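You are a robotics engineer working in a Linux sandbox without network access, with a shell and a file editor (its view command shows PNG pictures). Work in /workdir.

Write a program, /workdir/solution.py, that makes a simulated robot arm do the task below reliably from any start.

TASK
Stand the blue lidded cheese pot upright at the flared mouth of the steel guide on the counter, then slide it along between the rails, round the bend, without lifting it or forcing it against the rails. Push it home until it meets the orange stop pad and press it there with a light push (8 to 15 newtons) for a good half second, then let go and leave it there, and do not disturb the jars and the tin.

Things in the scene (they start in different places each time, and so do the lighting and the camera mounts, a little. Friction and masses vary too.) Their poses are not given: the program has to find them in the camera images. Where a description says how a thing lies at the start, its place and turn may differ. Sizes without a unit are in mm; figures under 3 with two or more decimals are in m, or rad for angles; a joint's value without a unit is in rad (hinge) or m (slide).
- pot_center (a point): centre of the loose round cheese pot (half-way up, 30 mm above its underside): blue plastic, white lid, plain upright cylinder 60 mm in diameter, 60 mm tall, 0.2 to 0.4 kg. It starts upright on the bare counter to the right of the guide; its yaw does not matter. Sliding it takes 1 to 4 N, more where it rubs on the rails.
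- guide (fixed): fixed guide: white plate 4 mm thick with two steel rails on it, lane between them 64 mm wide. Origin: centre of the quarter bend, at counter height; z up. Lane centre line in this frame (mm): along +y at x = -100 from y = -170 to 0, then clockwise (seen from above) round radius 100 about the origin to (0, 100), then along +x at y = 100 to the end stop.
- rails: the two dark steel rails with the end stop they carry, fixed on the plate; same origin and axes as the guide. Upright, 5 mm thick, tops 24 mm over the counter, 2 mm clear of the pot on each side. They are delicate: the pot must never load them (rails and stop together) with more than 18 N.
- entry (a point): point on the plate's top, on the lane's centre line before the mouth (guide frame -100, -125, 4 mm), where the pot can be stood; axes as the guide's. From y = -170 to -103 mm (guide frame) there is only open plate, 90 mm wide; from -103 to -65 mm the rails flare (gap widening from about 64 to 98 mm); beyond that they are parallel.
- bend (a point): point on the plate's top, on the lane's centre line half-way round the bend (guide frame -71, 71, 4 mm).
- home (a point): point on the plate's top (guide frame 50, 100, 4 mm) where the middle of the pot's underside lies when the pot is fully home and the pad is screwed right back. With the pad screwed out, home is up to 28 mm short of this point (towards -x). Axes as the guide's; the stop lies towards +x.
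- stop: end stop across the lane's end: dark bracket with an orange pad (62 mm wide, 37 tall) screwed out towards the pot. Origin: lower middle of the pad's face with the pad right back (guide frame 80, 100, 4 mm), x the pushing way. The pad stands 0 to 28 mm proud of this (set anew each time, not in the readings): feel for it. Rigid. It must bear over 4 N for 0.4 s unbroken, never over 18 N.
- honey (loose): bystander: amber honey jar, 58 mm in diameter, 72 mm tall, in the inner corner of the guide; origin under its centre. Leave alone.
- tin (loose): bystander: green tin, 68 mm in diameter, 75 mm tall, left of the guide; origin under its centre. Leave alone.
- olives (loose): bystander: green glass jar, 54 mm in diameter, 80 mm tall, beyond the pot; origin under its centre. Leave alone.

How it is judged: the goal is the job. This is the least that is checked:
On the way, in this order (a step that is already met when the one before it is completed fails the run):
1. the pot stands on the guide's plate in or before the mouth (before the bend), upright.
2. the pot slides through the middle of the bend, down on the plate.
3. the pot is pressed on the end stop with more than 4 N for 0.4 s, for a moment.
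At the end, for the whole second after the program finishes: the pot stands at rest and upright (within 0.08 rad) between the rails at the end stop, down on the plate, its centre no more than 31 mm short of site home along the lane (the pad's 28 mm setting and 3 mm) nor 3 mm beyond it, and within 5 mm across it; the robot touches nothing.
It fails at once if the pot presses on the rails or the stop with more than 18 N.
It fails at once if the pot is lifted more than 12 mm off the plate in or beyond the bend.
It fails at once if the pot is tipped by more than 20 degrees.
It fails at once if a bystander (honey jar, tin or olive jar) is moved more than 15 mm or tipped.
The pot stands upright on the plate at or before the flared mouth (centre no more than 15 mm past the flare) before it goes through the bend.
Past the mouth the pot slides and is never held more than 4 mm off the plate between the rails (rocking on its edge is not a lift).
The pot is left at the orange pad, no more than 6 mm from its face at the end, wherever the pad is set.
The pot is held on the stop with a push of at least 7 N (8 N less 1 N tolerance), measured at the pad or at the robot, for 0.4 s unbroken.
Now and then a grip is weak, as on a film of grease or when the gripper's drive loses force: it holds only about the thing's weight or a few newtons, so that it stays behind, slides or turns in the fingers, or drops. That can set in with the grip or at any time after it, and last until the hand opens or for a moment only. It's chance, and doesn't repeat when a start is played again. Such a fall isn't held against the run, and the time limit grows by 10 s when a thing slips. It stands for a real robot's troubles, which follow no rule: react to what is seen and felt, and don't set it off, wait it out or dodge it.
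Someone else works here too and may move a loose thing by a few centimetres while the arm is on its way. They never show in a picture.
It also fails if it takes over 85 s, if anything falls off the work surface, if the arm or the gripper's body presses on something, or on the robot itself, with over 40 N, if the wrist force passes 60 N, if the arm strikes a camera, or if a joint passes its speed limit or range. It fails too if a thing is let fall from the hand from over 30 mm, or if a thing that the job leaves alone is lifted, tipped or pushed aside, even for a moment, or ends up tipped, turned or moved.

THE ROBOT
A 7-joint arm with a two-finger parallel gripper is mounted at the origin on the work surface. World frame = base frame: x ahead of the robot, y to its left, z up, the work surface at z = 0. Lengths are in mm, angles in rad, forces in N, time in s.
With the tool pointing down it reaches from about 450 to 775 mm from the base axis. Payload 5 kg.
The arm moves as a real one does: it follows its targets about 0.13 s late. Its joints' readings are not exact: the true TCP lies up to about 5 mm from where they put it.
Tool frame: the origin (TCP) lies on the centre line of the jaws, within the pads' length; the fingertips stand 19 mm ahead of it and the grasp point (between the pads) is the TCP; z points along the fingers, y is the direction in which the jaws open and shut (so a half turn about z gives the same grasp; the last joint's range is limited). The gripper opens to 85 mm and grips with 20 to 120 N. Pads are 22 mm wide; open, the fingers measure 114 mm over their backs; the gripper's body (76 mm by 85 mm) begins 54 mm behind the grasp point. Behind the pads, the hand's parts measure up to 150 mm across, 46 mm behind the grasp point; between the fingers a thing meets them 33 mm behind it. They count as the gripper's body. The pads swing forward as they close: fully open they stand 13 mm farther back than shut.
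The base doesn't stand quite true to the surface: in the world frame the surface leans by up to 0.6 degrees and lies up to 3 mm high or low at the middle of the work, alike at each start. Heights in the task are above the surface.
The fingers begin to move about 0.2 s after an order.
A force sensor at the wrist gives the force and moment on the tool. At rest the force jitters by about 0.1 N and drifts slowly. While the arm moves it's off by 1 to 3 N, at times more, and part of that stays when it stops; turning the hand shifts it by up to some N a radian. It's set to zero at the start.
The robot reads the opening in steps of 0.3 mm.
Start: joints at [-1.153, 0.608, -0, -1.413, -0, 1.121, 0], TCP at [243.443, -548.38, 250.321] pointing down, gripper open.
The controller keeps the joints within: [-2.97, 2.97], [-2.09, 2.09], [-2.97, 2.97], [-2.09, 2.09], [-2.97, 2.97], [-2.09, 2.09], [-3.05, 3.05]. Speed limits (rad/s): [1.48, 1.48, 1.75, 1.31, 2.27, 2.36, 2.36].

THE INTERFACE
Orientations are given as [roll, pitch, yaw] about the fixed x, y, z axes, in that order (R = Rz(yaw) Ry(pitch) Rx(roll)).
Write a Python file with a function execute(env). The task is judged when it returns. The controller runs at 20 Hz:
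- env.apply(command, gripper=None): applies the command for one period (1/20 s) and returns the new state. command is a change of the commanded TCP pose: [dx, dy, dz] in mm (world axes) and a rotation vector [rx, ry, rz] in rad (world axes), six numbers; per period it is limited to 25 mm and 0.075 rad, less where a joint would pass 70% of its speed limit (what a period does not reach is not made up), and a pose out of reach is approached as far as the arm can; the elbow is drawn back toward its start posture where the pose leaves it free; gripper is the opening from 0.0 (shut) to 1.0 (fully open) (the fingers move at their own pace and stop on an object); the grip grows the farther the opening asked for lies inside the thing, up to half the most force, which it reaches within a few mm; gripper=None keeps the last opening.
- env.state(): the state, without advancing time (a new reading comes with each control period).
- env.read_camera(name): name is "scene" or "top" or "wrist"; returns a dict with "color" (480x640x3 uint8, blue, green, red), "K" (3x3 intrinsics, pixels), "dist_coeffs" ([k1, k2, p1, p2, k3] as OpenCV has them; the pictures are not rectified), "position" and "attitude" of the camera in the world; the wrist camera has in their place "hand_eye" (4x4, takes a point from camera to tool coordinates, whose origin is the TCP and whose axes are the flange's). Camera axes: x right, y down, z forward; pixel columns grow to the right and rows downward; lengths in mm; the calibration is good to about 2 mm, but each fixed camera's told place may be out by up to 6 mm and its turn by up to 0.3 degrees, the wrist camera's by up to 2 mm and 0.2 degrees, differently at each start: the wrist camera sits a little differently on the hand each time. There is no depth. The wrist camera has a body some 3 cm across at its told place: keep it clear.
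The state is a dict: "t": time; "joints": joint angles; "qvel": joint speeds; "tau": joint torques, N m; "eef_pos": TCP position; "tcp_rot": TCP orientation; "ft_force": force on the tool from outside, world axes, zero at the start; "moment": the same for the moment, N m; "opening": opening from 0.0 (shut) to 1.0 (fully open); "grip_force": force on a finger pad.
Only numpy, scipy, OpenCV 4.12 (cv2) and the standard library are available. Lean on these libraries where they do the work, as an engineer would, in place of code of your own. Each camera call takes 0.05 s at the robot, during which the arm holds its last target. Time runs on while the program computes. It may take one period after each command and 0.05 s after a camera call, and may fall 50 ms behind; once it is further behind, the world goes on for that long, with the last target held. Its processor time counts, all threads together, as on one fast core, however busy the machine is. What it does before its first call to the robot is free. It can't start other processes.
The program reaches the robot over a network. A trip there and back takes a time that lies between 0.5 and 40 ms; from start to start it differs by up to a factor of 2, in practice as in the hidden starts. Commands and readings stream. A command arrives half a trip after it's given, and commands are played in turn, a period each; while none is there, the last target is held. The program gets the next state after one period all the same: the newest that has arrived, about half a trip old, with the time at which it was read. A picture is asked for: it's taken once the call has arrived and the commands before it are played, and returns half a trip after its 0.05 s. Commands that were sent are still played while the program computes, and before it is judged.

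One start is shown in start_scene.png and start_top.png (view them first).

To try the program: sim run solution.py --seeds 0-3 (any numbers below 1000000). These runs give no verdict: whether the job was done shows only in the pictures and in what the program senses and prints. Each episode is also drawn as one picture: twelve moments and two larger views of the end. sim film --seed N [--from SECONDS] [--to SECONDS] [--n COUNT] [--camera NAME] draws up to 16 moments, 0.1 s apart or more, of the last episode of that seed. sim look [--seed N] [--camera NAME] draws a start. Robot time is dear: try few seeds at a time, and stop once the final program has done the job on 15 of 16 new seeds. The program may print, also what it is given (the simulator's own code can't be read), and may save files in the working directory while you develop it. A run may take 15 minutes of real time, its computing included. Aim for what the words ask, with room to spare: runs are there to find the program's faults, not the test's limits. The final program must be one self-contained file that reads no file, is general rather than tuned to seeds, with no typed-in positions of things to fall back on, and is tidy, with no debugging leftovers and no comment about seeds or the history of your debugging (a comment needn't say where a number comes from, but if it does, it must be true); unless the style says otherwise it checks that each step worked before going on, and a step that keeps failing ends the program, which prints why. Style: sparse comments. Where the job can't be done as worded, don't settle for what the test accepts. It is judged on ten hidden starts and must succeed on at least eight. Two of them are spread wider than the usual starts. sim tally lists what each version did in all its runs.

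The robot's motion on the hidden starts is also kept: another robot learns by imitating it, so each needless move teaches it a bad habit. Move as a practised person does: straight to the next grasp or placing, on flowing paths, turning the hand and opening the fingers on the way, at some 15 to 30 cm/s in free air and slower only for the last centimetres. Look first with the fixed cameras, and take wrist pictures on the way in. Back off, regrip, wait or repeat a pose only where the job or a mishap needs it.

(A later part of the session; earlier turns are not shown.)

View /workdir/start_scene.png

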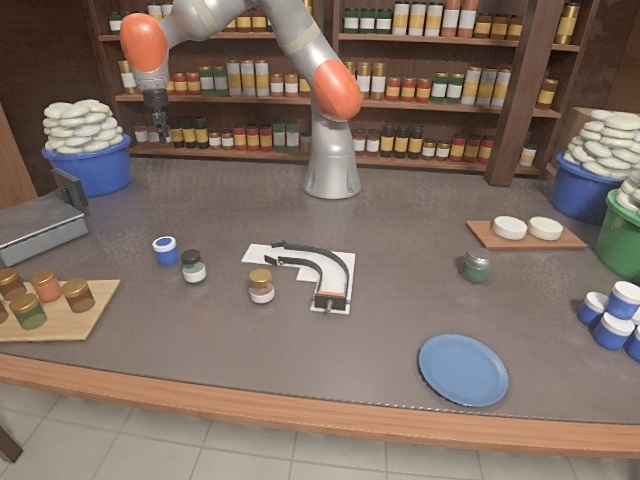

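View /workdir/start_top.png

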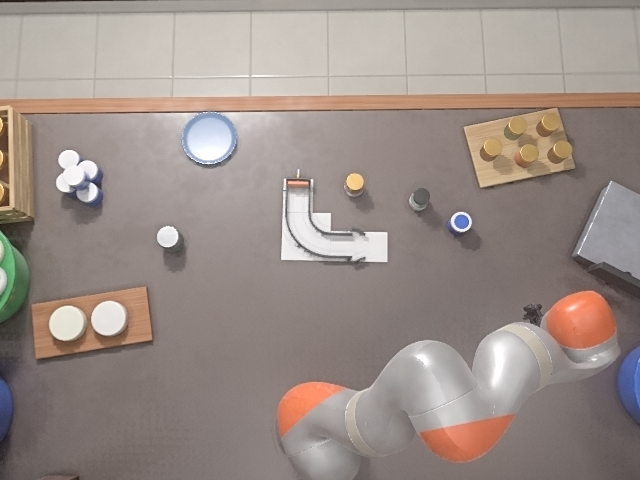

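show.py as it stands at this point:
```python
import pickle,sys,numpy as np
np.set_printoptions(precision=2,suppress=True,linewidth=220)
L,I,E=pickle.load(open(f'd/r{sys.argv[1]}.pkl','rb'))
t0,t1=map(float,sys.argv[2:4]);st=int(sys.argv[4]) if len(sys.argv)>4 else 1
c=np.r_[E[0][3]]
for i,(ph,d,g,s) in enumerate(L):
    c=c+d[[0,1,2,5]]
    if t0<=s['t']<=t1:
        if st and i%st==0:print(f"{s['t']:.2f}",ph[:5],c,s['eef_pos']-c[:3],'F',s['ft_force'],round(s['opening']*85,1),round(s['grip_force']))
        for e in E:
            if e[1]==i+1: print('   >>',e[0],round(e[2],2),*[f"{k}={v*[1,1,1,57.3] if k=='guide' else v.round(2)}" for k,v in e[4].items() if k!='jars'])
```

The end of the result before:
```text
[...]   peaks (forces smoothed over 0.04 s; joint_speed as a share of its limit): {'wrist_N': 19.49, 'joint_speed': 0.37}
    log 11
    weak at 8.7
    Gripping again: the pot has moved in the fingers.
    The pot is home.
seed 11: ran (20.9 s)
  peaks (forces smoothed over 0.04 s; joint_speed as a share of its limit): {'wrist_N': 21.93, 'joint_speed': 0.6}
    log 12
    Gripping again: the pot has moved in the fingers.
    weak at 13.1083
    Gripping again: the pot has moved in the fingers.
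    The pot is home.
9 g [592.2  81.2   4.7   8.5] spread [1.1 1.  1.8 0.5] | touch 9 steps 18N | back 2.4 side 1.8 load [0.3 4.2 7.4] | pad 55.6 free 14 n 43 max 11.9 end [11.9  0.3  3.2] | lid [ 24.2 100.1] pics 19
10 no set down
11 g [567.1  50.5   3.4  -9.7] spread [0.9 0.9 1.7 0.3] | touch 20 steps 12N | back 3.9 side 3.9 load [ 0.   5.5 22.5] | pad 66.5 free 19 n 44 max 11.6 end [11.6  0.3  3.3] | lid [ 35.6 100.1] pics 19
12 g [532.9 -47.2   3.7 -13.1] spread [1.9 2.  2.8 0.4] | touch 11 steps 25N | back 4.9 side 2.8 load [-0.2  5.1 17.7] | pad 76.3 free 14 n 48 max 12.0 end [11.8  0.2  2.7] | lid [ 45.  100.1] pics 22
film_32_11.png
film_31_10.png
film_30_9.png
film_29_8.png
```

```bash
cd /workdir; python3 show.py 10 2 7; echo; python3 show.py 12 2.5 8.2; echo; python3 show.py 9 2.8 5.5 2
```

View /workdir/pics/film_30_9.png

```text
2.03 appro [ 540.9  -342.17  163.02   -0.52] [-26.35 -18.67   9.39] F [ 0.25 -0.15 -0.01] 85.1 0
2.08 appro [ 550.16 -335.75  159.58   -0.5 ] [-25.77 -18.25   9.4 ] F [-0.25  1.05 -0.91] 85.1 0
2.13 appro [ 559.15 -329.52  156.14   -0.48] [-25.12 -17.78   9.4 ] F [ 0.38  0.95 -0.09] 85.1 0
2.18 appro [ 567.84 -323.49  152.71   -0.46] [-24.39 -17.26   9.39] F [ 0.51  0.43 -0.22] 85.1 0
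2.23 appro [ 576.21 -317.69  149.29   -0.45] [-23.6  -16.7    9.37] F [0.69 1.05 0.89] 85.1 0
2.28 appro [ 584.23 -312.13  145.89   -0.43] [-22.73 -16.08   9.34] F [-0.33 -0.01  0.09] 85.1 0
2.33 appro [ 591.87 -306.84  142.52   -0.41] [-21.8  -15.42   9.28] F [ 0.37  0.19 -0.36] 85.1 0
2.38 appro [ 599.1  -301.82  139.17   -0.4 ] [-20.8  -14.7    9.22] F [0.77 1.31 1.76] 85.1 0
2.43 appro [ 605.91 -297.1   135.86   -0.38] [-19.73 -13.92   9.14] F [ 0.41  1.52 -0.46] 85.1 0
   >> look_for_pot 2.5 stem=[ 0.  0. 61.] guide=[631.88   8.81   0.     7.78] lid=[ 625.03 -281.27   64.26]
2.55 appro [ 612.08 -292.79  132.9    -0.37] [-11.05  -7.59   5.29] F [ 1.38  2.08 -1.42] 85.1 0
2.60 appro [ 617.06 -289.24  130.21   -0.35] [-12.37  -8.64   6.17] F [-1.33 -0.28 -0.26] 85.1 0
2.65 appro [ 620.97 -286.4   127.76   -0.34] [-11.95  -8.64   6.57] F [0.13 0.17 0.42] 85.1 0
2.70 appro [ 623.9  -284.17  125.52   -0.32] [-10.34  -7.64   6.46] F [0.13 0.69 0.42] 85.1 0
2.75 appro [ 625.99 -282.51  123.47   -0.31] [-8.31 -6.27  6.08] F [ 0.46  0.23 -0.1 ] 85.1 0
2.80 appro [ 627.34 -281.34  121.56   -0.29] [-6.22 -4.85  5.68] F [1.09 0.45 0.2 ] 85.1 0
2.85 appro [ 628.07 -280.58  119.78   -0.28] [-4.27 -3.54  5.27] F [ 0.33  0.93 -0.12] 85.1 0
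2.90 appro [ 628.28 -280.18  118.09   -0.26] [-2.59 -2.38  4.94] F [0.99 1.66 0.29] 85.1 0
2.95 appro [ 628.1  -280.05  116.46   -0.25] [-1.17 -1.4   4.67] F [ 0.63  0.53 -0.16] 85.1 0
3.00 appro [ 627.64 -280.13  114.86   -0.24] [-0.04 -0.61  4.49] F [ 0.44  0.48 -0.54] 85.1 0
3.05 appro [ 627.   -280.36  113.26   -0.23] [ 0.79 -0.01  4.4 ] F [-0.03 -0.14 -0.08] 85.1 0
3.10 appro [ 626.31 -280.65  111.63   -0.22] [1.31 0.36 4.38] F [-0.08  0.62 -0.43] 85.1 0
3.15 appro [ 625.68 -280.95  109.94   -0.22] [1.56 0.63 4.44] F [-0.15  0.84 -0.76] 85.1 0
3.20 appro [ 625.21 -281.18  108.16   -0.21] [1.47 0.64 4.6 ] F [ 0.52  0.53 -0.2 ] 85.1 0
3.25 appro [ 625.03 -281.27  106.26   -0.21] [1.1  0.53 4.84] F [-0.26  0.58 -0.43] 85.1 0
   >> look_for_pot 3.32 stem=[ 0.  0. 61.] guide=[631.88   8.81   0.     7.78] lid=[ 625.04 -282.35   66.96]
3.37 appro [ 624.88 -281.37  103.8    -0.21] [0.34 0.21 3.69] F [-0.62  0.37 -0.48] 85.1 0
3.42 appro [ 624.77 -281.47  100.34   -0.22] [0.33 0.22 6.06] F [-0.1   0.33  0.29] 85.1 0
3.47 appro [ 624.7  -281.57   96.09   -0.22] [0.33 0.22 8.56] F [-0.49  0.09 -0.38] 85.1 0
3.52 appro [ 624.67 -281.67   91.22   -0.23] [ 0.29  0.22 10.74] F [-0.46  0.1   0.62] 85.1 0
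3.57 appro [ 624.66 -281.78   85.91   -0.24] [ 0.21  0.23 12.48] F [-0.04  0.28 -0.04] 85.1 0
3.62 appro [ 624.68 -281.88   80.37   -0.25] [ 0.13  0.22 13.73] F [-0.13  0.47  0.54] 85.1 0
3.67 appro [ 624.72 -281.97   74.78   -0.25] [ 0.05  0.23 14.47] F [-0.61 -0.04 -0.01] 85.1 0
3.72 appro [ 624.77 -282.06   69.32   -0.26] [-0.    0.24 14.72] F [-0.47 -0.62 -0.07] 85.1 0
3.77 appro [ 624.83 -282.14   64.19   -0.27] [-0.06  0.23 14.46] F [-0.08 -0.44 -0.9 ] 85.1 0
3.82 appro [ 624.89 -282.21   59.57   -0.28] [-0.1   0.22 13.7 ] F [ 0.13  0.26 -0.88] 85.1 0
3.87 appro [ 624.95 -282.27   55.65   -0.29] [-0.13  0.2  12.41] F [-0.24 -0.32  0.04] 85.1 0
3.92 appro [ 625.   -282.31   52.62   -0.3 ] [-0.15  0.19 10.62] F [-0.35 -0.26 -0.59] 85.1 0
3.97 appro [ 625.03 -282.34   50.66   -0.3 ] [-0.16  0.15  8.32] F [ 0.    0.22 -1.31] 85.1 0
4.02 appro [ 625.04 -282.35   49.96   -0.3 ] [-0.15  0.13  5.51] F [ 0.11  1.08 -1.21] 85.1 0
   >> approach 4.02 stem=[ 0.  0. 61.] guide=[631.88   8.81   0.     7.78] lid=[ 625.04 -282.35   66.96]
4.07 grip [ 625.04 -282.35   49.96   -0.3 ] [-0.15  0.1   2.95] F [ 0.02  0.61 -1.42] 81.6 0
4.18 grip [ 625.04 -282.35   49.96   -0.3 ] [-0.08  0.05  0.47] F [-0.34  0.47 -1.11] 65.9 0
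4.23 grip [ 625.04 -282.35   49.96   -0.3 ] [-0.05  0.04  0.2 ] F [-0.27  0.25 -0.51] 64.7 0
4.28 grip [ 625.04 -282.35   49.96   -0.3 ] [-0.04  0.01  0.08] F [-0.49  0.33 -0.32] 64.7 0
4.33 grip [ 625.04 -282.35   49.96   -0.3 ] [-0.02  0.01  0.03] F [-0.44  0.4  -0.24] 64.7 0
4.38 grip [ 625.04 -282.35   49.96   -0.3 ] [-0.02  0.01  0.01] F [-0.38  0.49 -0.25] 63.0 0
4.43 grip [ 625.04 -282.35   49.96   -0.3 ] [-0.02  0.    0.01] F [-0.14  3.05  2.03] 61.5 1
4.48 grip [ 625.04 -282.35   49.96   -0.3 ] [0.07 0.11 0.05] F [-0.1   2.74  1.91] 59.7 1
4.53 grip [ 625.04 -282.35   49.96   -0.3 ] [0.12 0.08 0.3 ] F [-2.97  2.57 11.17] 58.8 47
4.58 grip [ 625.04 -282.35   49.96   -0.3 ] [0.15 0.07 0.4 ] F [-2.71  2.6  10.2 ] 58.5 62
   >> grip 4.58 seat=[ -0.12   0.   -16.6 ] stem=[ 0.  0. 61.] guide=[631.88   8.81   5.96   7.78] lid=[ 625.04 -282.35   66.96]
4.63 carry [ 625.04 -282.35   51.32   -0.3 ] [ 0.14  0.07 -0.97] F [-2.68  2.3  10.52] 58.5 62
4.68 carry [ 625.04 -282.35   53.73   -0.3 ] [ 0.1   0.1  -3.24] F [ 0.36  0.97 -0.99] 58.5 64
4.73 carry [ 625.04 -282.35   56.86   -0.3 ] [-0.1   0.1  -5.82] F [-0.25 -0.34 -4.77] 58.5 65
4.78 carry [ 624.61 -281.59   59.99   -0.3 ] [ 0.24 -0.65 -7.36] F [-0.35  0.18 -4.47] 58.5 65
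4.83 carry [ 623.33 -279.41   62.4    -0.3 ] [ 1.43 -2.73 -7.38] F [ 0.4  -0.05 -4.28] 58.5 65
4.88 carry [ 621.27 -275.96   63.36   -0.3 ] [ 3.09 -5.56 -5.69] F [ 0.45 -0.38 -3.03] 58.5 65
4.93 carry [ 618.49 -271.37   63.36   -0.3 ] [ 5.08 -8.68 -3.28] F [ 0.09 -0.7  -2.94] 58.5 65
   >> inspect 5.01 seat=[ -0.15   0.85 -16.58] stem=[ 0.22  0.12 61.  ] guide=[631.88   8.81   5.96   7.78] lid=[ 622.53 -279.68   77.56]
5.06 carry [ 615.04 -265.78   63.36   -0.3 ] [ 4.75 -7.72 -0.62] F [-0.14  1.05 -3.79] 58.5 65
5.11 carry [ 611.02 -259.32   63.36   -0.3 ] [  7.45 -12.09  -0.34] F [ 1.14 -1.34 -3.26] 58.5 65
5.16 carry [ 606.52 -252.11   63.36   -0.27] [  9.65 -15.71  -0.26] F [ 0.54 -1.96 -3.86] 58.5 65
5.21 carry [ 601.63 -244.26   63.36   -0.23] [ 11.36 -18.32  -0.23] F [ 0.83 -0.89 -3.43] 58.5 65
5.26 carry [ 596.48 -235.88   63.36   -0.19] [ 12.62 -20.4   -0.22] F [ 0.13 -1.39 -4.26] 58.5 65
5.31 carry [ 591.17 -227.08   63.36   -0.15] [ 13.51 -22.03  -0.22] F [ 0.94 -0.82 -5.53] 58.5 65
5.36 carry [ 585.81 -217.97   63.36   -0.11] [ 14.06 -23.32  -0.2 ] F [ 1.54 -0.11 -3.73] 58.5 65
5.41 carry [ 580.53 -208.66   63.36   -0.07] [ 14.29 -24.26  -0.19] F [ 1.13 -0.31 -3.15] 58.5 65
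5.46 carry [ 575.43 -199.26   63.36   -0.03] [ 14.19 -24.88  -0.19] F [ 0.82 -0.6  -3.92] 58.5 65
5.51 carry [ 570.61 -189.9    63.36    0.01] [ 13.79 -25.18  -0.18] F [-1.31  0.6  -0.34] 59.7 65
   >> inspect 5.58 seat=[ -0.69   0.93 -14.22] stem=[ 0.22  0.12 61.  ] guide=[631.88   8.81   5.96   7.78] lid=[ 581.96 -212.94   77.43]
   >> carry 5.58 seat=[ -0.69   0.93 -14.22] stem=[ 0.22  0.12 61.  ] guide=[631.88   8.81   5.96   7.78] lid=[ 581.96 -212.94   77.43]
5.62 let_g [ 566.92 -182.7    63.36    0.04] [  7.83 -14.56   0.4 ] F [  0.22 -36.91  32.95] 60.0 65
5.67 let_g [ 565.09 -179.15   63.36    0.05] [  8.12 -16.     1.53] F [  4.31 -58.27  47.91] 60.0 65
   >> let_go 5.67 seat=[ -0.69   0.93 -14.22] stem=[ 0.22  0.12 61.  ] guide=[631.88   8.81   5.96   7.78] lid=[ 581.96 -212.94   77.43]

2.53 appro [ 492.53 -492.27   51.13   -0.23] [1.46 1.31 9.49] F [-0.09 -0.2   0.48] 85.1 0
2.58 appro [ 492.09 -492.64   48.87   -0.23] [1.39 1.22 8.21] F [ 0.2  -0.48  0.06] 85.1 0
2.63 appro [ 491.73 -492.94   47.19   -0.23] [1.24 1.09 6.77] F [ 0.11 -0.01  0.16] 85.1 0
2.68 appro [ 491.49 -493.13   46.14   -0.24] [0.99 0.88 5.16] F [ 0.41 -0.3  -0.06] 85.1 0
2.73 appro [ 491.41 -493.2    45.78   -0.24] [0.67 0.62 3.4 ] F [ 0.28 -0.16 -0.55] 85.1 0
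   >> approach 2.73 stem=[ 0.  0. 61.] guide=[523.15 -48.31  -0.   -13.47] lid=[ 491.41 -493.2    62.78]
2.78 grip [ 491.41 -493.2    45.78   -0.24] [0.35 0.37 1.84] F [ 0.5  -0.35  0.18] 82.8 0
2.92 grip [ 491.41 -493.2    45.78   -0.24] [0.02 0.07 0.23] F [ 0.35 -0.17  0.43] 65.3 0
2.97 grip [ 491.41 -493.2    45.78   -0.24] [0.01 0.03 0.11] F [ 0.38 -0.24  0.64] 64.7 0
3.02 grip [ 491.41 -493.2    45.78   -0.24] [0.   0.01 0.06] F [0.56 0.05 0.48] 64.7 0
3.07 grip [ 491.41 -493.2    45.78   -0.24] [-0.01 -0.01  0.02] F [0.55 0.06 0.67] 64.7 0
3.12 grip [ 491.41 -493.2    45.78   -0.24] [-0.01 -0.    0.01] F [ 0.37 -0.17  0.33] 63.3 0
3.17 grip [ 491.41 -493.2    45.78   -0.24] [ 0.   -0.01  0.  ] F [ 0.43 -0.22  0.51] 61.5 0
3.22 grip [ 491.41 -493.2    45.78   -0.24] [0.02 0.02 0.02] F [ 1.37 -0.25  0.56] 60.0 0
3.27 grip [ 491.41 -493.2    45.78   -0.24] [0.05 0.   0.19] F [-0.03  0.45  9.55] 58.8 48
3.32 grip [ 491.41 -493.2    45.78   -0.24] [ 0.1  -0.07  0.32] F [-0.9   1.32  9.81] 58.5 63
   >> grip 3.32 seat=[ -0.11   0.   -16.68] stem=[ 0.  0. 61.] guide=[523.15 -48.31   1.78 -13.47] lid=[ 491.41 -493.2    62.78]
3.37 carry [ 491.41 -493.2    47.06   -0.24] [ 0.11 -0.07 -0.95] F [-0.78  1.48  8.75] 58.5 63
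3.42 carry [ 491.41 -493.2    49.47   -0.24] [ 0.07 -0.04 -3.28] F [ 1.15 -0.19 -0.2 ] 58.5 64
3.47 carry [ 491.41 -493.2    52.6    -0.24] [-0.05  0.06 -5.95] F [ 0.78 -0.15 -2.75] 58.5 65
3.52 carry [ 491.23 -492.56   55.73   -0.24] [ 0.05 -0.51 -7.63] F [ 0.06 -0.34 -2.44] 58.5 65
3.57 carry [ 490.72 -490.7    58.14   -0.24] [ 0.54 -2.32 -7.75] F [ 0.47 -0.79 -2.4 ] 58.5 65
3.62 carry [ 489.85 -487.68   59.1    -0.24] [ 1.29 -4.91 -6.05] F [ 0.72 -1.42 -2.02] 58.5 65
3.67 carry [ 488.62 -483.57   59.1    -0.24] [ 2.26 -7.9  -3.58] F [ 0.07 -0.64 -1.06] 58.5 65
   >> inspect 3.74 seat=[  0.65   0.35 -19.66] stem=[ 0.  0. 61.] guide=[523.15 -48.31   1.78 -13.47] lid=[ 491.18 -491.05   76.14]
   >> carry 3.74 seat=[  0.65   0.35 -19.66] stem=[ 0.  0. 61.] guide=[523.15 -48.31   1.78 -13.47] lid=[ 491.18 -491.05   76.14]
3.79 let_g [ 487.73 -480.63   59.1    -0.24] [ 1.58 -5.15 -0.63] F [ 0.74  0.94 -2.27] 58.5 65
3.84 let_g [ 487.38 -479.47   59.1    -0.24] [ 1.46 -4.76 -0.31] F [ 0.97 -1.03 -2.48] 58.5 65
3.89 let_g [ 487.34 -479.35   59.1    -0.24] [ 0.93 -3.15 -0.2 ] F [ 0.52  0.22 -2.47] 58.5 65
3.94 let_g [ 487.38 -479.47   59.1    -0.24] [ 0.44 -1.51 -0.15] F [ 0.26  0.76 -2.16] 58.5 65
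   >> look_for_pot 4.02 seat=[  0.65   0.35 -19.66] stem=[ 0.  0. 61.] guide=[523.15 -48.31   1.78 -13.47] lid=[ 488.24 -480.95   78.64]
4.07 let_g [ 487.41 -479.57   58.39   -0.24] [ 0.02 -0.06  0.63] F [ 0.18 -0.19 -1.97] 58.5 65
4.12 let_g [ 487.42 -479.6    56.55   -0.24] [-0.04  0.07  2.38] F [ 0.03 -0.23 -1.57] 58.5 65
4.17 let_g [ 487.42 -479.6    54.04   -0.24] [-0.03  0.05  4.42] F [ 0.31 -0.26 -1.41] 58.5 65
4.22 let_g [ 487.41 -479.57   51.3    -0.24] [ 0.   -0.03  6.04] F [ 0.16 -0.11 -1.27] 58.5 65
4.27 let_g [ 487.39 -479.53   48.79   -0.24] [ 0.03 -0.07  6.74] F [ 0.29  0.11 -1.99] 58.5 65
4.32 let_g [ 487.38 -479.49   46.95   -0.24] [ 0.01 -0.08  6.32] F [ 0.54 -0.74 -2.75] 58.5 65
4.37 let_g [ 487.38 -479.47   46.24   -0.24] [-0.01 -0.04  4.68] F [ 1.13 -0.38 -2.38] 58.5 65
4.42 let_g [ 487.38 -479.47   46.24   -0.24] [-0.07  0.03  2.63] F [ 0.7  -0.02 -2.8 ] 58.5 65
4.47 let_g [ 487.38 -479.47   46.24   -0.24] [-0.1   0.09  1.23] F [ 0.42  0.29 -2.53] 58.5 65
4.52 let_g [ 487.38 -479.47   46.24   -0.24] [-0.11  0.1   0.49] F [ 0.53  0.16 -2.5 ] 58.5 65
4.57 let_g [ 487.38 -479.47   46.24   -0.24] [-0.1   0.09  0.15] F [ 0.59  0.01 -2.27] 58.5 65
4.62 let_g [ 487.38 -479.47   46.24   -0.24] [-0.08  0.08  0.01] F [0.3  0.11 0.09] 60.9 0
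4.67 let_g [ 487.38 -479.47   46.24   -0.24] [-0.02  0.03  0.02] F [0.49 0.05 0.39] 67.7 0
4.72 let_g [ 487.38 -479.47   46.24   -0.24] [-0.01  0.01  0.01] F [0.61 0.05 0.39] 74.8 0
4.77 let_g [ 487.38 -479.47   46.24   -0.24] [-0.01 -0.01  0.01] F [ 0.61 -0.02  0.29] 81.3 0
   >> let_go 4.77 seat=[  0.65   0.35 -19.66] stem=[ 0.  0. 61.] guide=[523.15 -48.31   1.78 -13.47] lid=[ 488.24 -480.95   78.64]
   >> look_for_pot 4.85 seat=[  0.65   0.35 -19.66] stem=[ 0.  0. 61.] guide=[523.15 -48.31   1.78 -13.47] lid=[ 487.8  -479.78   65.71]
4.90 resea [ 487.45 -479.52   46.63   -0.24] [-0.06  0.04 -0.38] F [0.59 0.   0.32] 85.1 0
4.95 resea [ 487.59 -479.63   47.48   -0.24] [-0.22  0.17 -1.19] F [ 0.56 -0.12  0.06] 85.1 0
5.00 resea [ 487.74 -479.74   48.33   -0.24] [-0.33  0.24 -1.81] F [ 0.5  -0.39  0.05] 85.1 0
5.05 resea [ 487.8  -479.78   48.71   -0.24] [-0.31  0.22 -1.7 ] F [ 0.46 -0.16  0.  ] 85.1 0
   >> reseat 5.05 seat=[  0.65   0.35 -19.66] stem=[ 0.  0. 61.] guide=[523.15 -48.31   1.78 -13.47] lid=[ 487.8  -479.78   65.71]
5.10 grip [ 487.8  -479.78   48.71   -0.24] [-0.19  0.13 -1.06] F [-0.12 -0.31  0.44] 85.1 0
5.23 grip [ 487.8  -479.78   48.71   -0.24] [-0.   -0.   -0.13] F [ 0.42 -0.19  0.22] 85.1 0
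5.28 grip [ 487.8  -479.78   48.71   -0.24] [-0.   -0.01 -0.05] F [ 0.51 -0.24  0.18] 84.5 0
5.33 grip [ 487.8  -479.78   48.71   -0.24] [ 0.   -0.01 -0.02] F [ 0.26 -0.26  0.01] 78.3 0
5.38 grip [ 487.8  -479.78   48.71   -0.24] [-0.   -0.01 -0.01] F [ 0.34 -0.27  0.25] 71.8 0
5.43 grip [ 487.8  -479.78   48.71   -0.24] [ 0.01 -0.01  0.  ] F [ 0.18 -0.39  0.17] 64.7 0
5.48 grip [ 487.8  -479.78   48.71   -0.24] [-0.01 -0.01 -0.  ] F [ 0.24 -0.1  -0.01] 61.5 0
5.53 grip [ 487.8  -479.78   48.71   -0.24] [0.   0.01 0.  ] F [ 0.19 -0.59  0.29] 60.0 0
5.58 grip [ 487.8  -479.78   48.71   -0.24] [ 0.05 -0.04  0.2 ] F [-0.92  0.94 11.  ] 58.8 45
5.63 grip [ 487.8  -479.78   48.71   -0.24] [ 0.1  -0.1   0.35] F [-1.24  1.18 11.1 ] 58.5 63
   >> grip 5.63 seat=[ -0.12   0.   -16.65] stem=[ 0.  0. 61.] guide=[523.15 -48.31   4.71 -13.47] lid=[ 487.8  -479.78   65.71]
5.68 carry [ 487.8  -479.78   50.02   -0.24] [ 0.11 -0.09 -0.95] F [-1.27  1.64  9.56] 58.5 63
5.73 carry [ 487.8  -479.78   52.43   -0.24] [ 0.09 -0.08 -3.27] F [ 0.75 -0.61  0.36] 58.5 64
5.78 carry [ 487.8  -479.78   55.56   -0.24] [-0.05  0.04 -5.94] F [ 0.19 -0.42 -3.22] 58.5 65
5.83 carry [ 487.62 -479.12   58.69   -0.24] [ 0.06 -0.54 -7.63] F [ 0.36 -0.6  -3.3 ] 58.5 65
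5.88 carry [ 487.09 -477.19   61.1    -0.24] [ 0.57 -2.41 -7.74] F [ 0.87 -1.18 -2.61] 58.5 65
5.93 carry [ 486.19 -474.05   62.06   -0.24] [ 1.35 -5.1  -6.04] F [ 0.97 -0.66 -1.78] 58.5 65
5.98 carry [ 484.89 -469.81   62.06   -0.24] [ 2.35 -8.19 -3.58] F [ 0.34 -1.04 -1.73] 58.5 65
   >> inspect 6.06 seat=[ -0.04   0.36 -16.53] stem=[-0.17  0.38 61.  ] guide=[523.15 -48.31   4.71 -13.47] lid=[ 486.86 -477.39   75.97]
6.11 carry [ 483.19 -464.53   62.06   -0.24] [ 2.42 -7.56 -0.62] F [-0.52  0.9  -1.65] 58.5 65
6.16 carry [ 481.07 -458.3    62.06   -0.24] [  3.96 -11.93  -0.31] F [ 0.96 -1.8  -1.87] 58.5 65
6.21 carry [ 478.51 -451.2    62.06   -0.24] [  5.42 -15.88  -0.21] F [ 0.77 -1.26 -1.71] 58.5 65
6.26 carry [ 475.53 -443.31   62.06   -0.24] [  6.8  -19.03  -0.18] F [ 0.94 -1.36 -2.45] 58.5 65
6.31 carry [ 472.16 -434.69   62.06   -0.24] [  8.11 -21.63  -0.18] F [ 0.49 -1.04 -2.65] 58.5 65
6.36 carry [ 468.4  -425.42   62.06   -0.24] [  9.35 -23.91  -0.16] F [ 0.72 -1.46 -2.28] 58.5 65
6.41 carry [ 464.31 -415.56   62.06   -0.24] [ 10.49 -25.92  -0.15] F [ 0.73 -0.79 -2.42] 58.5 65
6.46 carry [ 459.93 -405.18   62.06   -0.24] [ 11.53 -27.72  -0.14] F [ 0.12 -1.38 -3.72] 58.5 65
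6.51 carry [ 455.29 -394.32   62.06   -0.24] [ 12.45 -29.31  -0.13] F [ 0.13 -0.25 -2.97] 58.5 65
6.56 carry [ 450.46 -383.04   62.06   -0.24] [ 13.23 -30.73  -0.13] F [ 0.72 -0.6  -2.23] 58.5 65
6.61 carry [ 445.5  -371.41   62.06   -0.24] [ 13.87 -31.98  -0.12] F [ 0.08 -0.15 -2.15] 58.5 65
6.66 carry [ 440.44 -359.47   62.06   -0.24] [ 14.33 -33.06  -0.12] F [ 0.14 -0.18 -2.91] 58.5 65
6.71 carry [ 435.37 -347.28   62.06   -0.24] [ 14.65 -33.99  -0.11] F [ 1.72 -0.3  -3.79] 58.5 65
6.76 carry [ 430.33 -334.89   62.06   -0.24] [ 14.78 -34.75  -0.12] F [ 0.84  0.29 -2.44] 58.5 65
6.81 carry [ 425.38 -322.36   62.06   -0.24] [ 14.75 -35.35  -0.11] F [ 1.48  1.19 -3.17] 58.5 65
6.86 carry [ 420.59 -309.75   62.06   -0.24] [ 14.54 -35.78  -0.11] F [ 0.49  0.24 -2.28] 58.5 65
6.91 carry [ 416.02 -297.1    62.06   -0.24] [ 14.16 -36.06  -0.1 ] F [ 1.48 -1.29 -1.24] 58.5 65
6.96 carry [ 411.72 -284.48   62.06   -0.24] [ 13.61 -36.17  -0.1 ] F [ 1.75 -0.41 -2.26] 58.5 65
7.01 carry [ 407.75 -271.96   62.06   -0.24] [ 12.89 -36.1   -0.1 ] F [-0.07 -0.26 -1.89] 58.5 65
7.06 carry [ 404.16 -259.59   62.06   -0.24] [ 11.99 -35.86  -0.1 ] F [-0.12 -0.35 -2.53] 58.5 65
7.11 carry [ 401.   -247.46   62.06   -0.24] [ 10.95 -35.44  -0.09] F [-0.65 -0.11 -2.09] 58.5 65
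7.16 carry [ 398.3  -235.63   62.06   -0.24] [  9.76 -34.81  -0.09] F [-1.14  0.39 -2.05] 58.5 65
7.21 carry [ 396.11 -224.19   62.06   -0.24] [  8.46 -33.97  -0.08] F [-0.16 -0.34 -2.56] 58.5 65
7.26 carry [ 394.43 -213.22   62.06   -0.24] [  7.06 -32.91  -0.08] F [ 0.3   0.77 -2.15] 58.5 65
   >> inspect 7.33 seat=[ -0.1    0.38 -16.46] stem=[-0.07  0.3  61.  ] guide=[533.81 -48.06   3.25 -13.49] lid=[ 399.94 -240.63   78.44]
7.38 carry [ 393.57 -202.77   61.86   -0.24] [  2.53 -18.02   0.13] F [-0.62  4.2  -2.77] 58.5 65
7.43 carry [ 393.75 -192.92   61.31   -0.24] [  1.42 -22.55   0.7 ] F [-0.56 -2.41 -2.53] 58.5 65
7.48 carry [ 394.77 -183.78   60.49   -0.24] [ -0.26 -24.97   1.38] F [-0.62 -1.71 -2.56] 58.5 65
7.53 carry [ 396.46 -175.44   59.5    -0.24] [ -2.17 -25.     2.  ] F [-0.86 -0.49 -2.45] 58.5 65
7.58 carry [ 398.58 -168.02   58.43   -0.24] [ -3.87 -23.65   2.48] F [-0.83  0.48 -2.66] 58.5 65
7.63 carry [ 400.91 -161.61   57.35   -0.24] [ -5.13 -21.55   2.78] F [-0.94  0.66 -1.35] 58.5 65
7.68 carry [ 403.19 -156.28   56.36   -0.24] [ -5.83 -18.93   2.84] F [-0.41  0.69 -1.36] 58.5 65
7.73 carry [ 405.17 -152.13   55.55   -0.24] [ -5.88 -15.98   2.66] F [ 0.63  0.72 -2.47] 58.5 65
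7.78 carry [ 406.61 -149.21   55.     -0.24] [ -5.2  -12.75   2.25] F [ 1.12  0.58 -1.82] 58.5 65
7.83 carry [ 407.28 -147.61   54.79   -0.24] [-3.93 -9.25  1.57] F [ 1.02  1.2  -2.01] 58.5 65
   >> inspect 7.92 seat=[ -0.09   0.4  -16.46] stem=[-0.24  0.47 61.  ] guide=[533.53 -46.22   0.67 -13.2 ] lid=[ 404.26 -154.49   72.34]
   >> carry 7.92 seat=[ -0.09   0.4  -16.46] stem=[-0.24  0.47 61.  ] guide=[533.53 -46.22   0.67 -13.2 ] lid=[ 404.26 -154.49   72.34]
7.97 set_d [ 407.77 -146.39   54.31   -0.24] [-1.23 -2.77  0.72] F [ 0.53  1.15 -2.35] 58.5 65
8.02 set_d [ 407.98 -145.83   53.42   -0.24] [-1.   -2.33  1.4 ] F [-0.11 -0.19 -2.14] 58.5 65
8.07 set_d [ 407.99 -145.73   52.35   -0.24] [-0.63 -1.56  2.13] F [ 0.11 -0.25 -1.83] 58.5 65
8.12 set_d [ 407.89 -145.9    51.31   -0.24] [-0.24 -0.67  2.57] F [ 0.63 -0.19 -1.48] 58.5 65
8.17 set_d [ 407.76 -146.14   50.52   -0.24] [ 0.05 -0.01  2.53] F [ 0.97 -0.11 -1.97] 58.5 65

2.83 appro [ 430.53 -371.4    47.8     0.14] [0.1  0.4  4.53] F [ 1.6   0.45 -0.66] 85.1 0
   >> approach 2.83 stem=[ 0.  0. 61.] guide=[589.58  72.14   0.     8.22] lid=[ 430.53 -371.4    64.8 ]
2.99 grip [ 430.53 -371.4    47.8     0.14] [-0.02  0.09  0.4 ] F [ 1.22  0.19 -0.54] 65.9 0
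3.09 grip [ 430.53 -371.4    47.8     0.14] [-0.01  0.03  0.08] F [ 1.48  0.07 -0.1 ] 64.7 0
3.19 grip [ 430.53 -371.4    47.8     0.14] [-0.    0.    0.01] F [1.21 0.39 0.02] 63.0 65
   >> grip 3.24 seat=[ -0.   0. -17.] stem=[ 0.  0. 61.] guide=[589.58  72.14   3.8    8.22] lid=[ 430.53 -371.4    64.8 ]
3.29 carry [ 430.53 -371.4    48.77    0.14] [ 0.01 -0.04 -0.94] F [ 1.61  0.1  -0.14] 60.0 65
3.39 carry [ 430.53 -371.4    54.3     0.14] [-0.05  0.01 -5.58] F [ 1.42 -0.56 -0.99] 60.0 65
3.49 carry [ 431.31 -368.55   59.84    0.14] [-0.81 -2.71 -7.14] F [ 1.25 -0.58 -0.82] 60.0 65
3.59 carry [ 433.67 -360.48   60.8     0.14] [-2.58 -8.69 -3.14] F [ 1.03 -1.28  0.05] 60.0 65
   >> inspect 3.67 seat=[ -0.   0. -17.] stem=[ 0.  0. 61.] guide=[589.58  72.14   3.8    8.22] lid=[ 430.53 -371.4    64.8 ]
   >> carry 3.67 seat=[ -0.   0. -17.] stem=[ 0.  0. 61.] guide=[589.58  72.14   3.8    8.22] lid=[ 430.53 -371.4    64.8 ]
3.77 let_g [ 435.15 -355.51   60.8     0.14] [-1.55 -5.46 -0.21] F [ 0.95 -1.01 -0.46] 59.7 65
3.87 let_g [ 435.13 -355.58   60.8     0.14] [-0.4  -1.65 -0.03] F [ 2.06  0.2  -0.39] 59.7 65
   >> look_for_pot 3.98 seat=[ -0.   0. -17.] stem=[ 0.  0. 61.] guide=[589.58  72.14   3.8    8.22] lid=[ 431.43 -355.74   65.3 ]
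4.03 let_g [ 435.05 -355.84   60.8     0.14] [ 0.01 -0.01 -0.01] F [ 1.27  0.16 -0.59] 59.7 1
4.13 let_g [ 435.05 -355.84   60.8     0.14] [ 0.01 -0.01 -0.  ] F [ 1.31  0.3  -0.44] 59.7 2
4.23 let_g [ 435.05 -355.84   60.8     0.14] [ 0.01  0.   -0.01] F [1.11 0.5  0.06] 63.3 0
4.33 let_g [ 435.05 -355.84   60.8     0.14] [-0.   -0.   -0.01] F [ 1.39  0.54 -0.28] 76.9 0
   >> let_go 4.38 seat=[ -0.   0. -17.] stem=[ 0.  0. 61.] guide=[589.58  72.14   3.8    8.22] lid=[ 431.43 -355.74   65.3 ]
   >> look_for_pot 4.46 seat=[ -0.   0. -17.] stem=[ 0.  0. 61.] guide=[589.58  72.14   3.8    8.22] lid=[ 431.45 -355.54   65.25]
4.51 resea [ 434.85 -355.83   60.11    0.14] [ 0.2  -0.02  0.69] F [1.3  0.42 0.03] 85.1 0
4.61 resea [ 433.63 -355.72   55.86    0.14] [ 1.28 -0.13  4.28] F [1.2  0.34 0.86] 85.1 0
4.71 resea [ 432.16 -355.6    50.74    0.14] [ 1.87 -0.19  6.31] F [1.3  0.82 0.4 ] 85.1 0
4.81 resea [ 431.45 -355.54   48.25    0.14] [ 1.25 -0.11  4.29] F [ 1.55  0.71 -0.44] 85.1 0
   >> reseat 4.81 seat=[ -0.   0. -17.] stem=[ 0.  0. 61.] guide=[589.58  72.14   3.8    8.22] lid=[ 431.45 -355.54   65.25]
4.97 grip [ 431.45 -355.54   48.25    0.14] [0.08 0.03 0.41] F [1.01 0.47 0.04] 85.1 0
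5.08 grip [ 431.45 -355.54   48.25    0.14] [0.01 0.01 0.08] F [1.02 0.41 0.15] 79.5 0
5.17 grip [ 431.45 -355.54   48.25    0.14] [-0.   -0.    0.01] F [1.25 0.29 0.47] 65.9 0
5.28 grip [ 431.45 -355.54   48.25    0.14] [ 0.03 -0.06  0.03] F [1.2  1.13 1.99] 59.7 1
5.38 grip [ 431.45 -355.54   48.25    0.14] [ 0.08 -0.08  0.36] F [-2.19  2.61 15.76] 58.5 61
   >> grip 5.38 seat=[ -0.07   0.   -16.64] stem=[ 0.  0. 61.] guide=[589.58  72.14   4.25   8.22] lid=[ 431.45 -355.54   65.25]
5.47 carry [ 431.45 -355.54   51.97    0.14] [ 0.04 -0.05 -3.22] F [ 1.12 -0.15 -0.19] 58.5 64
```

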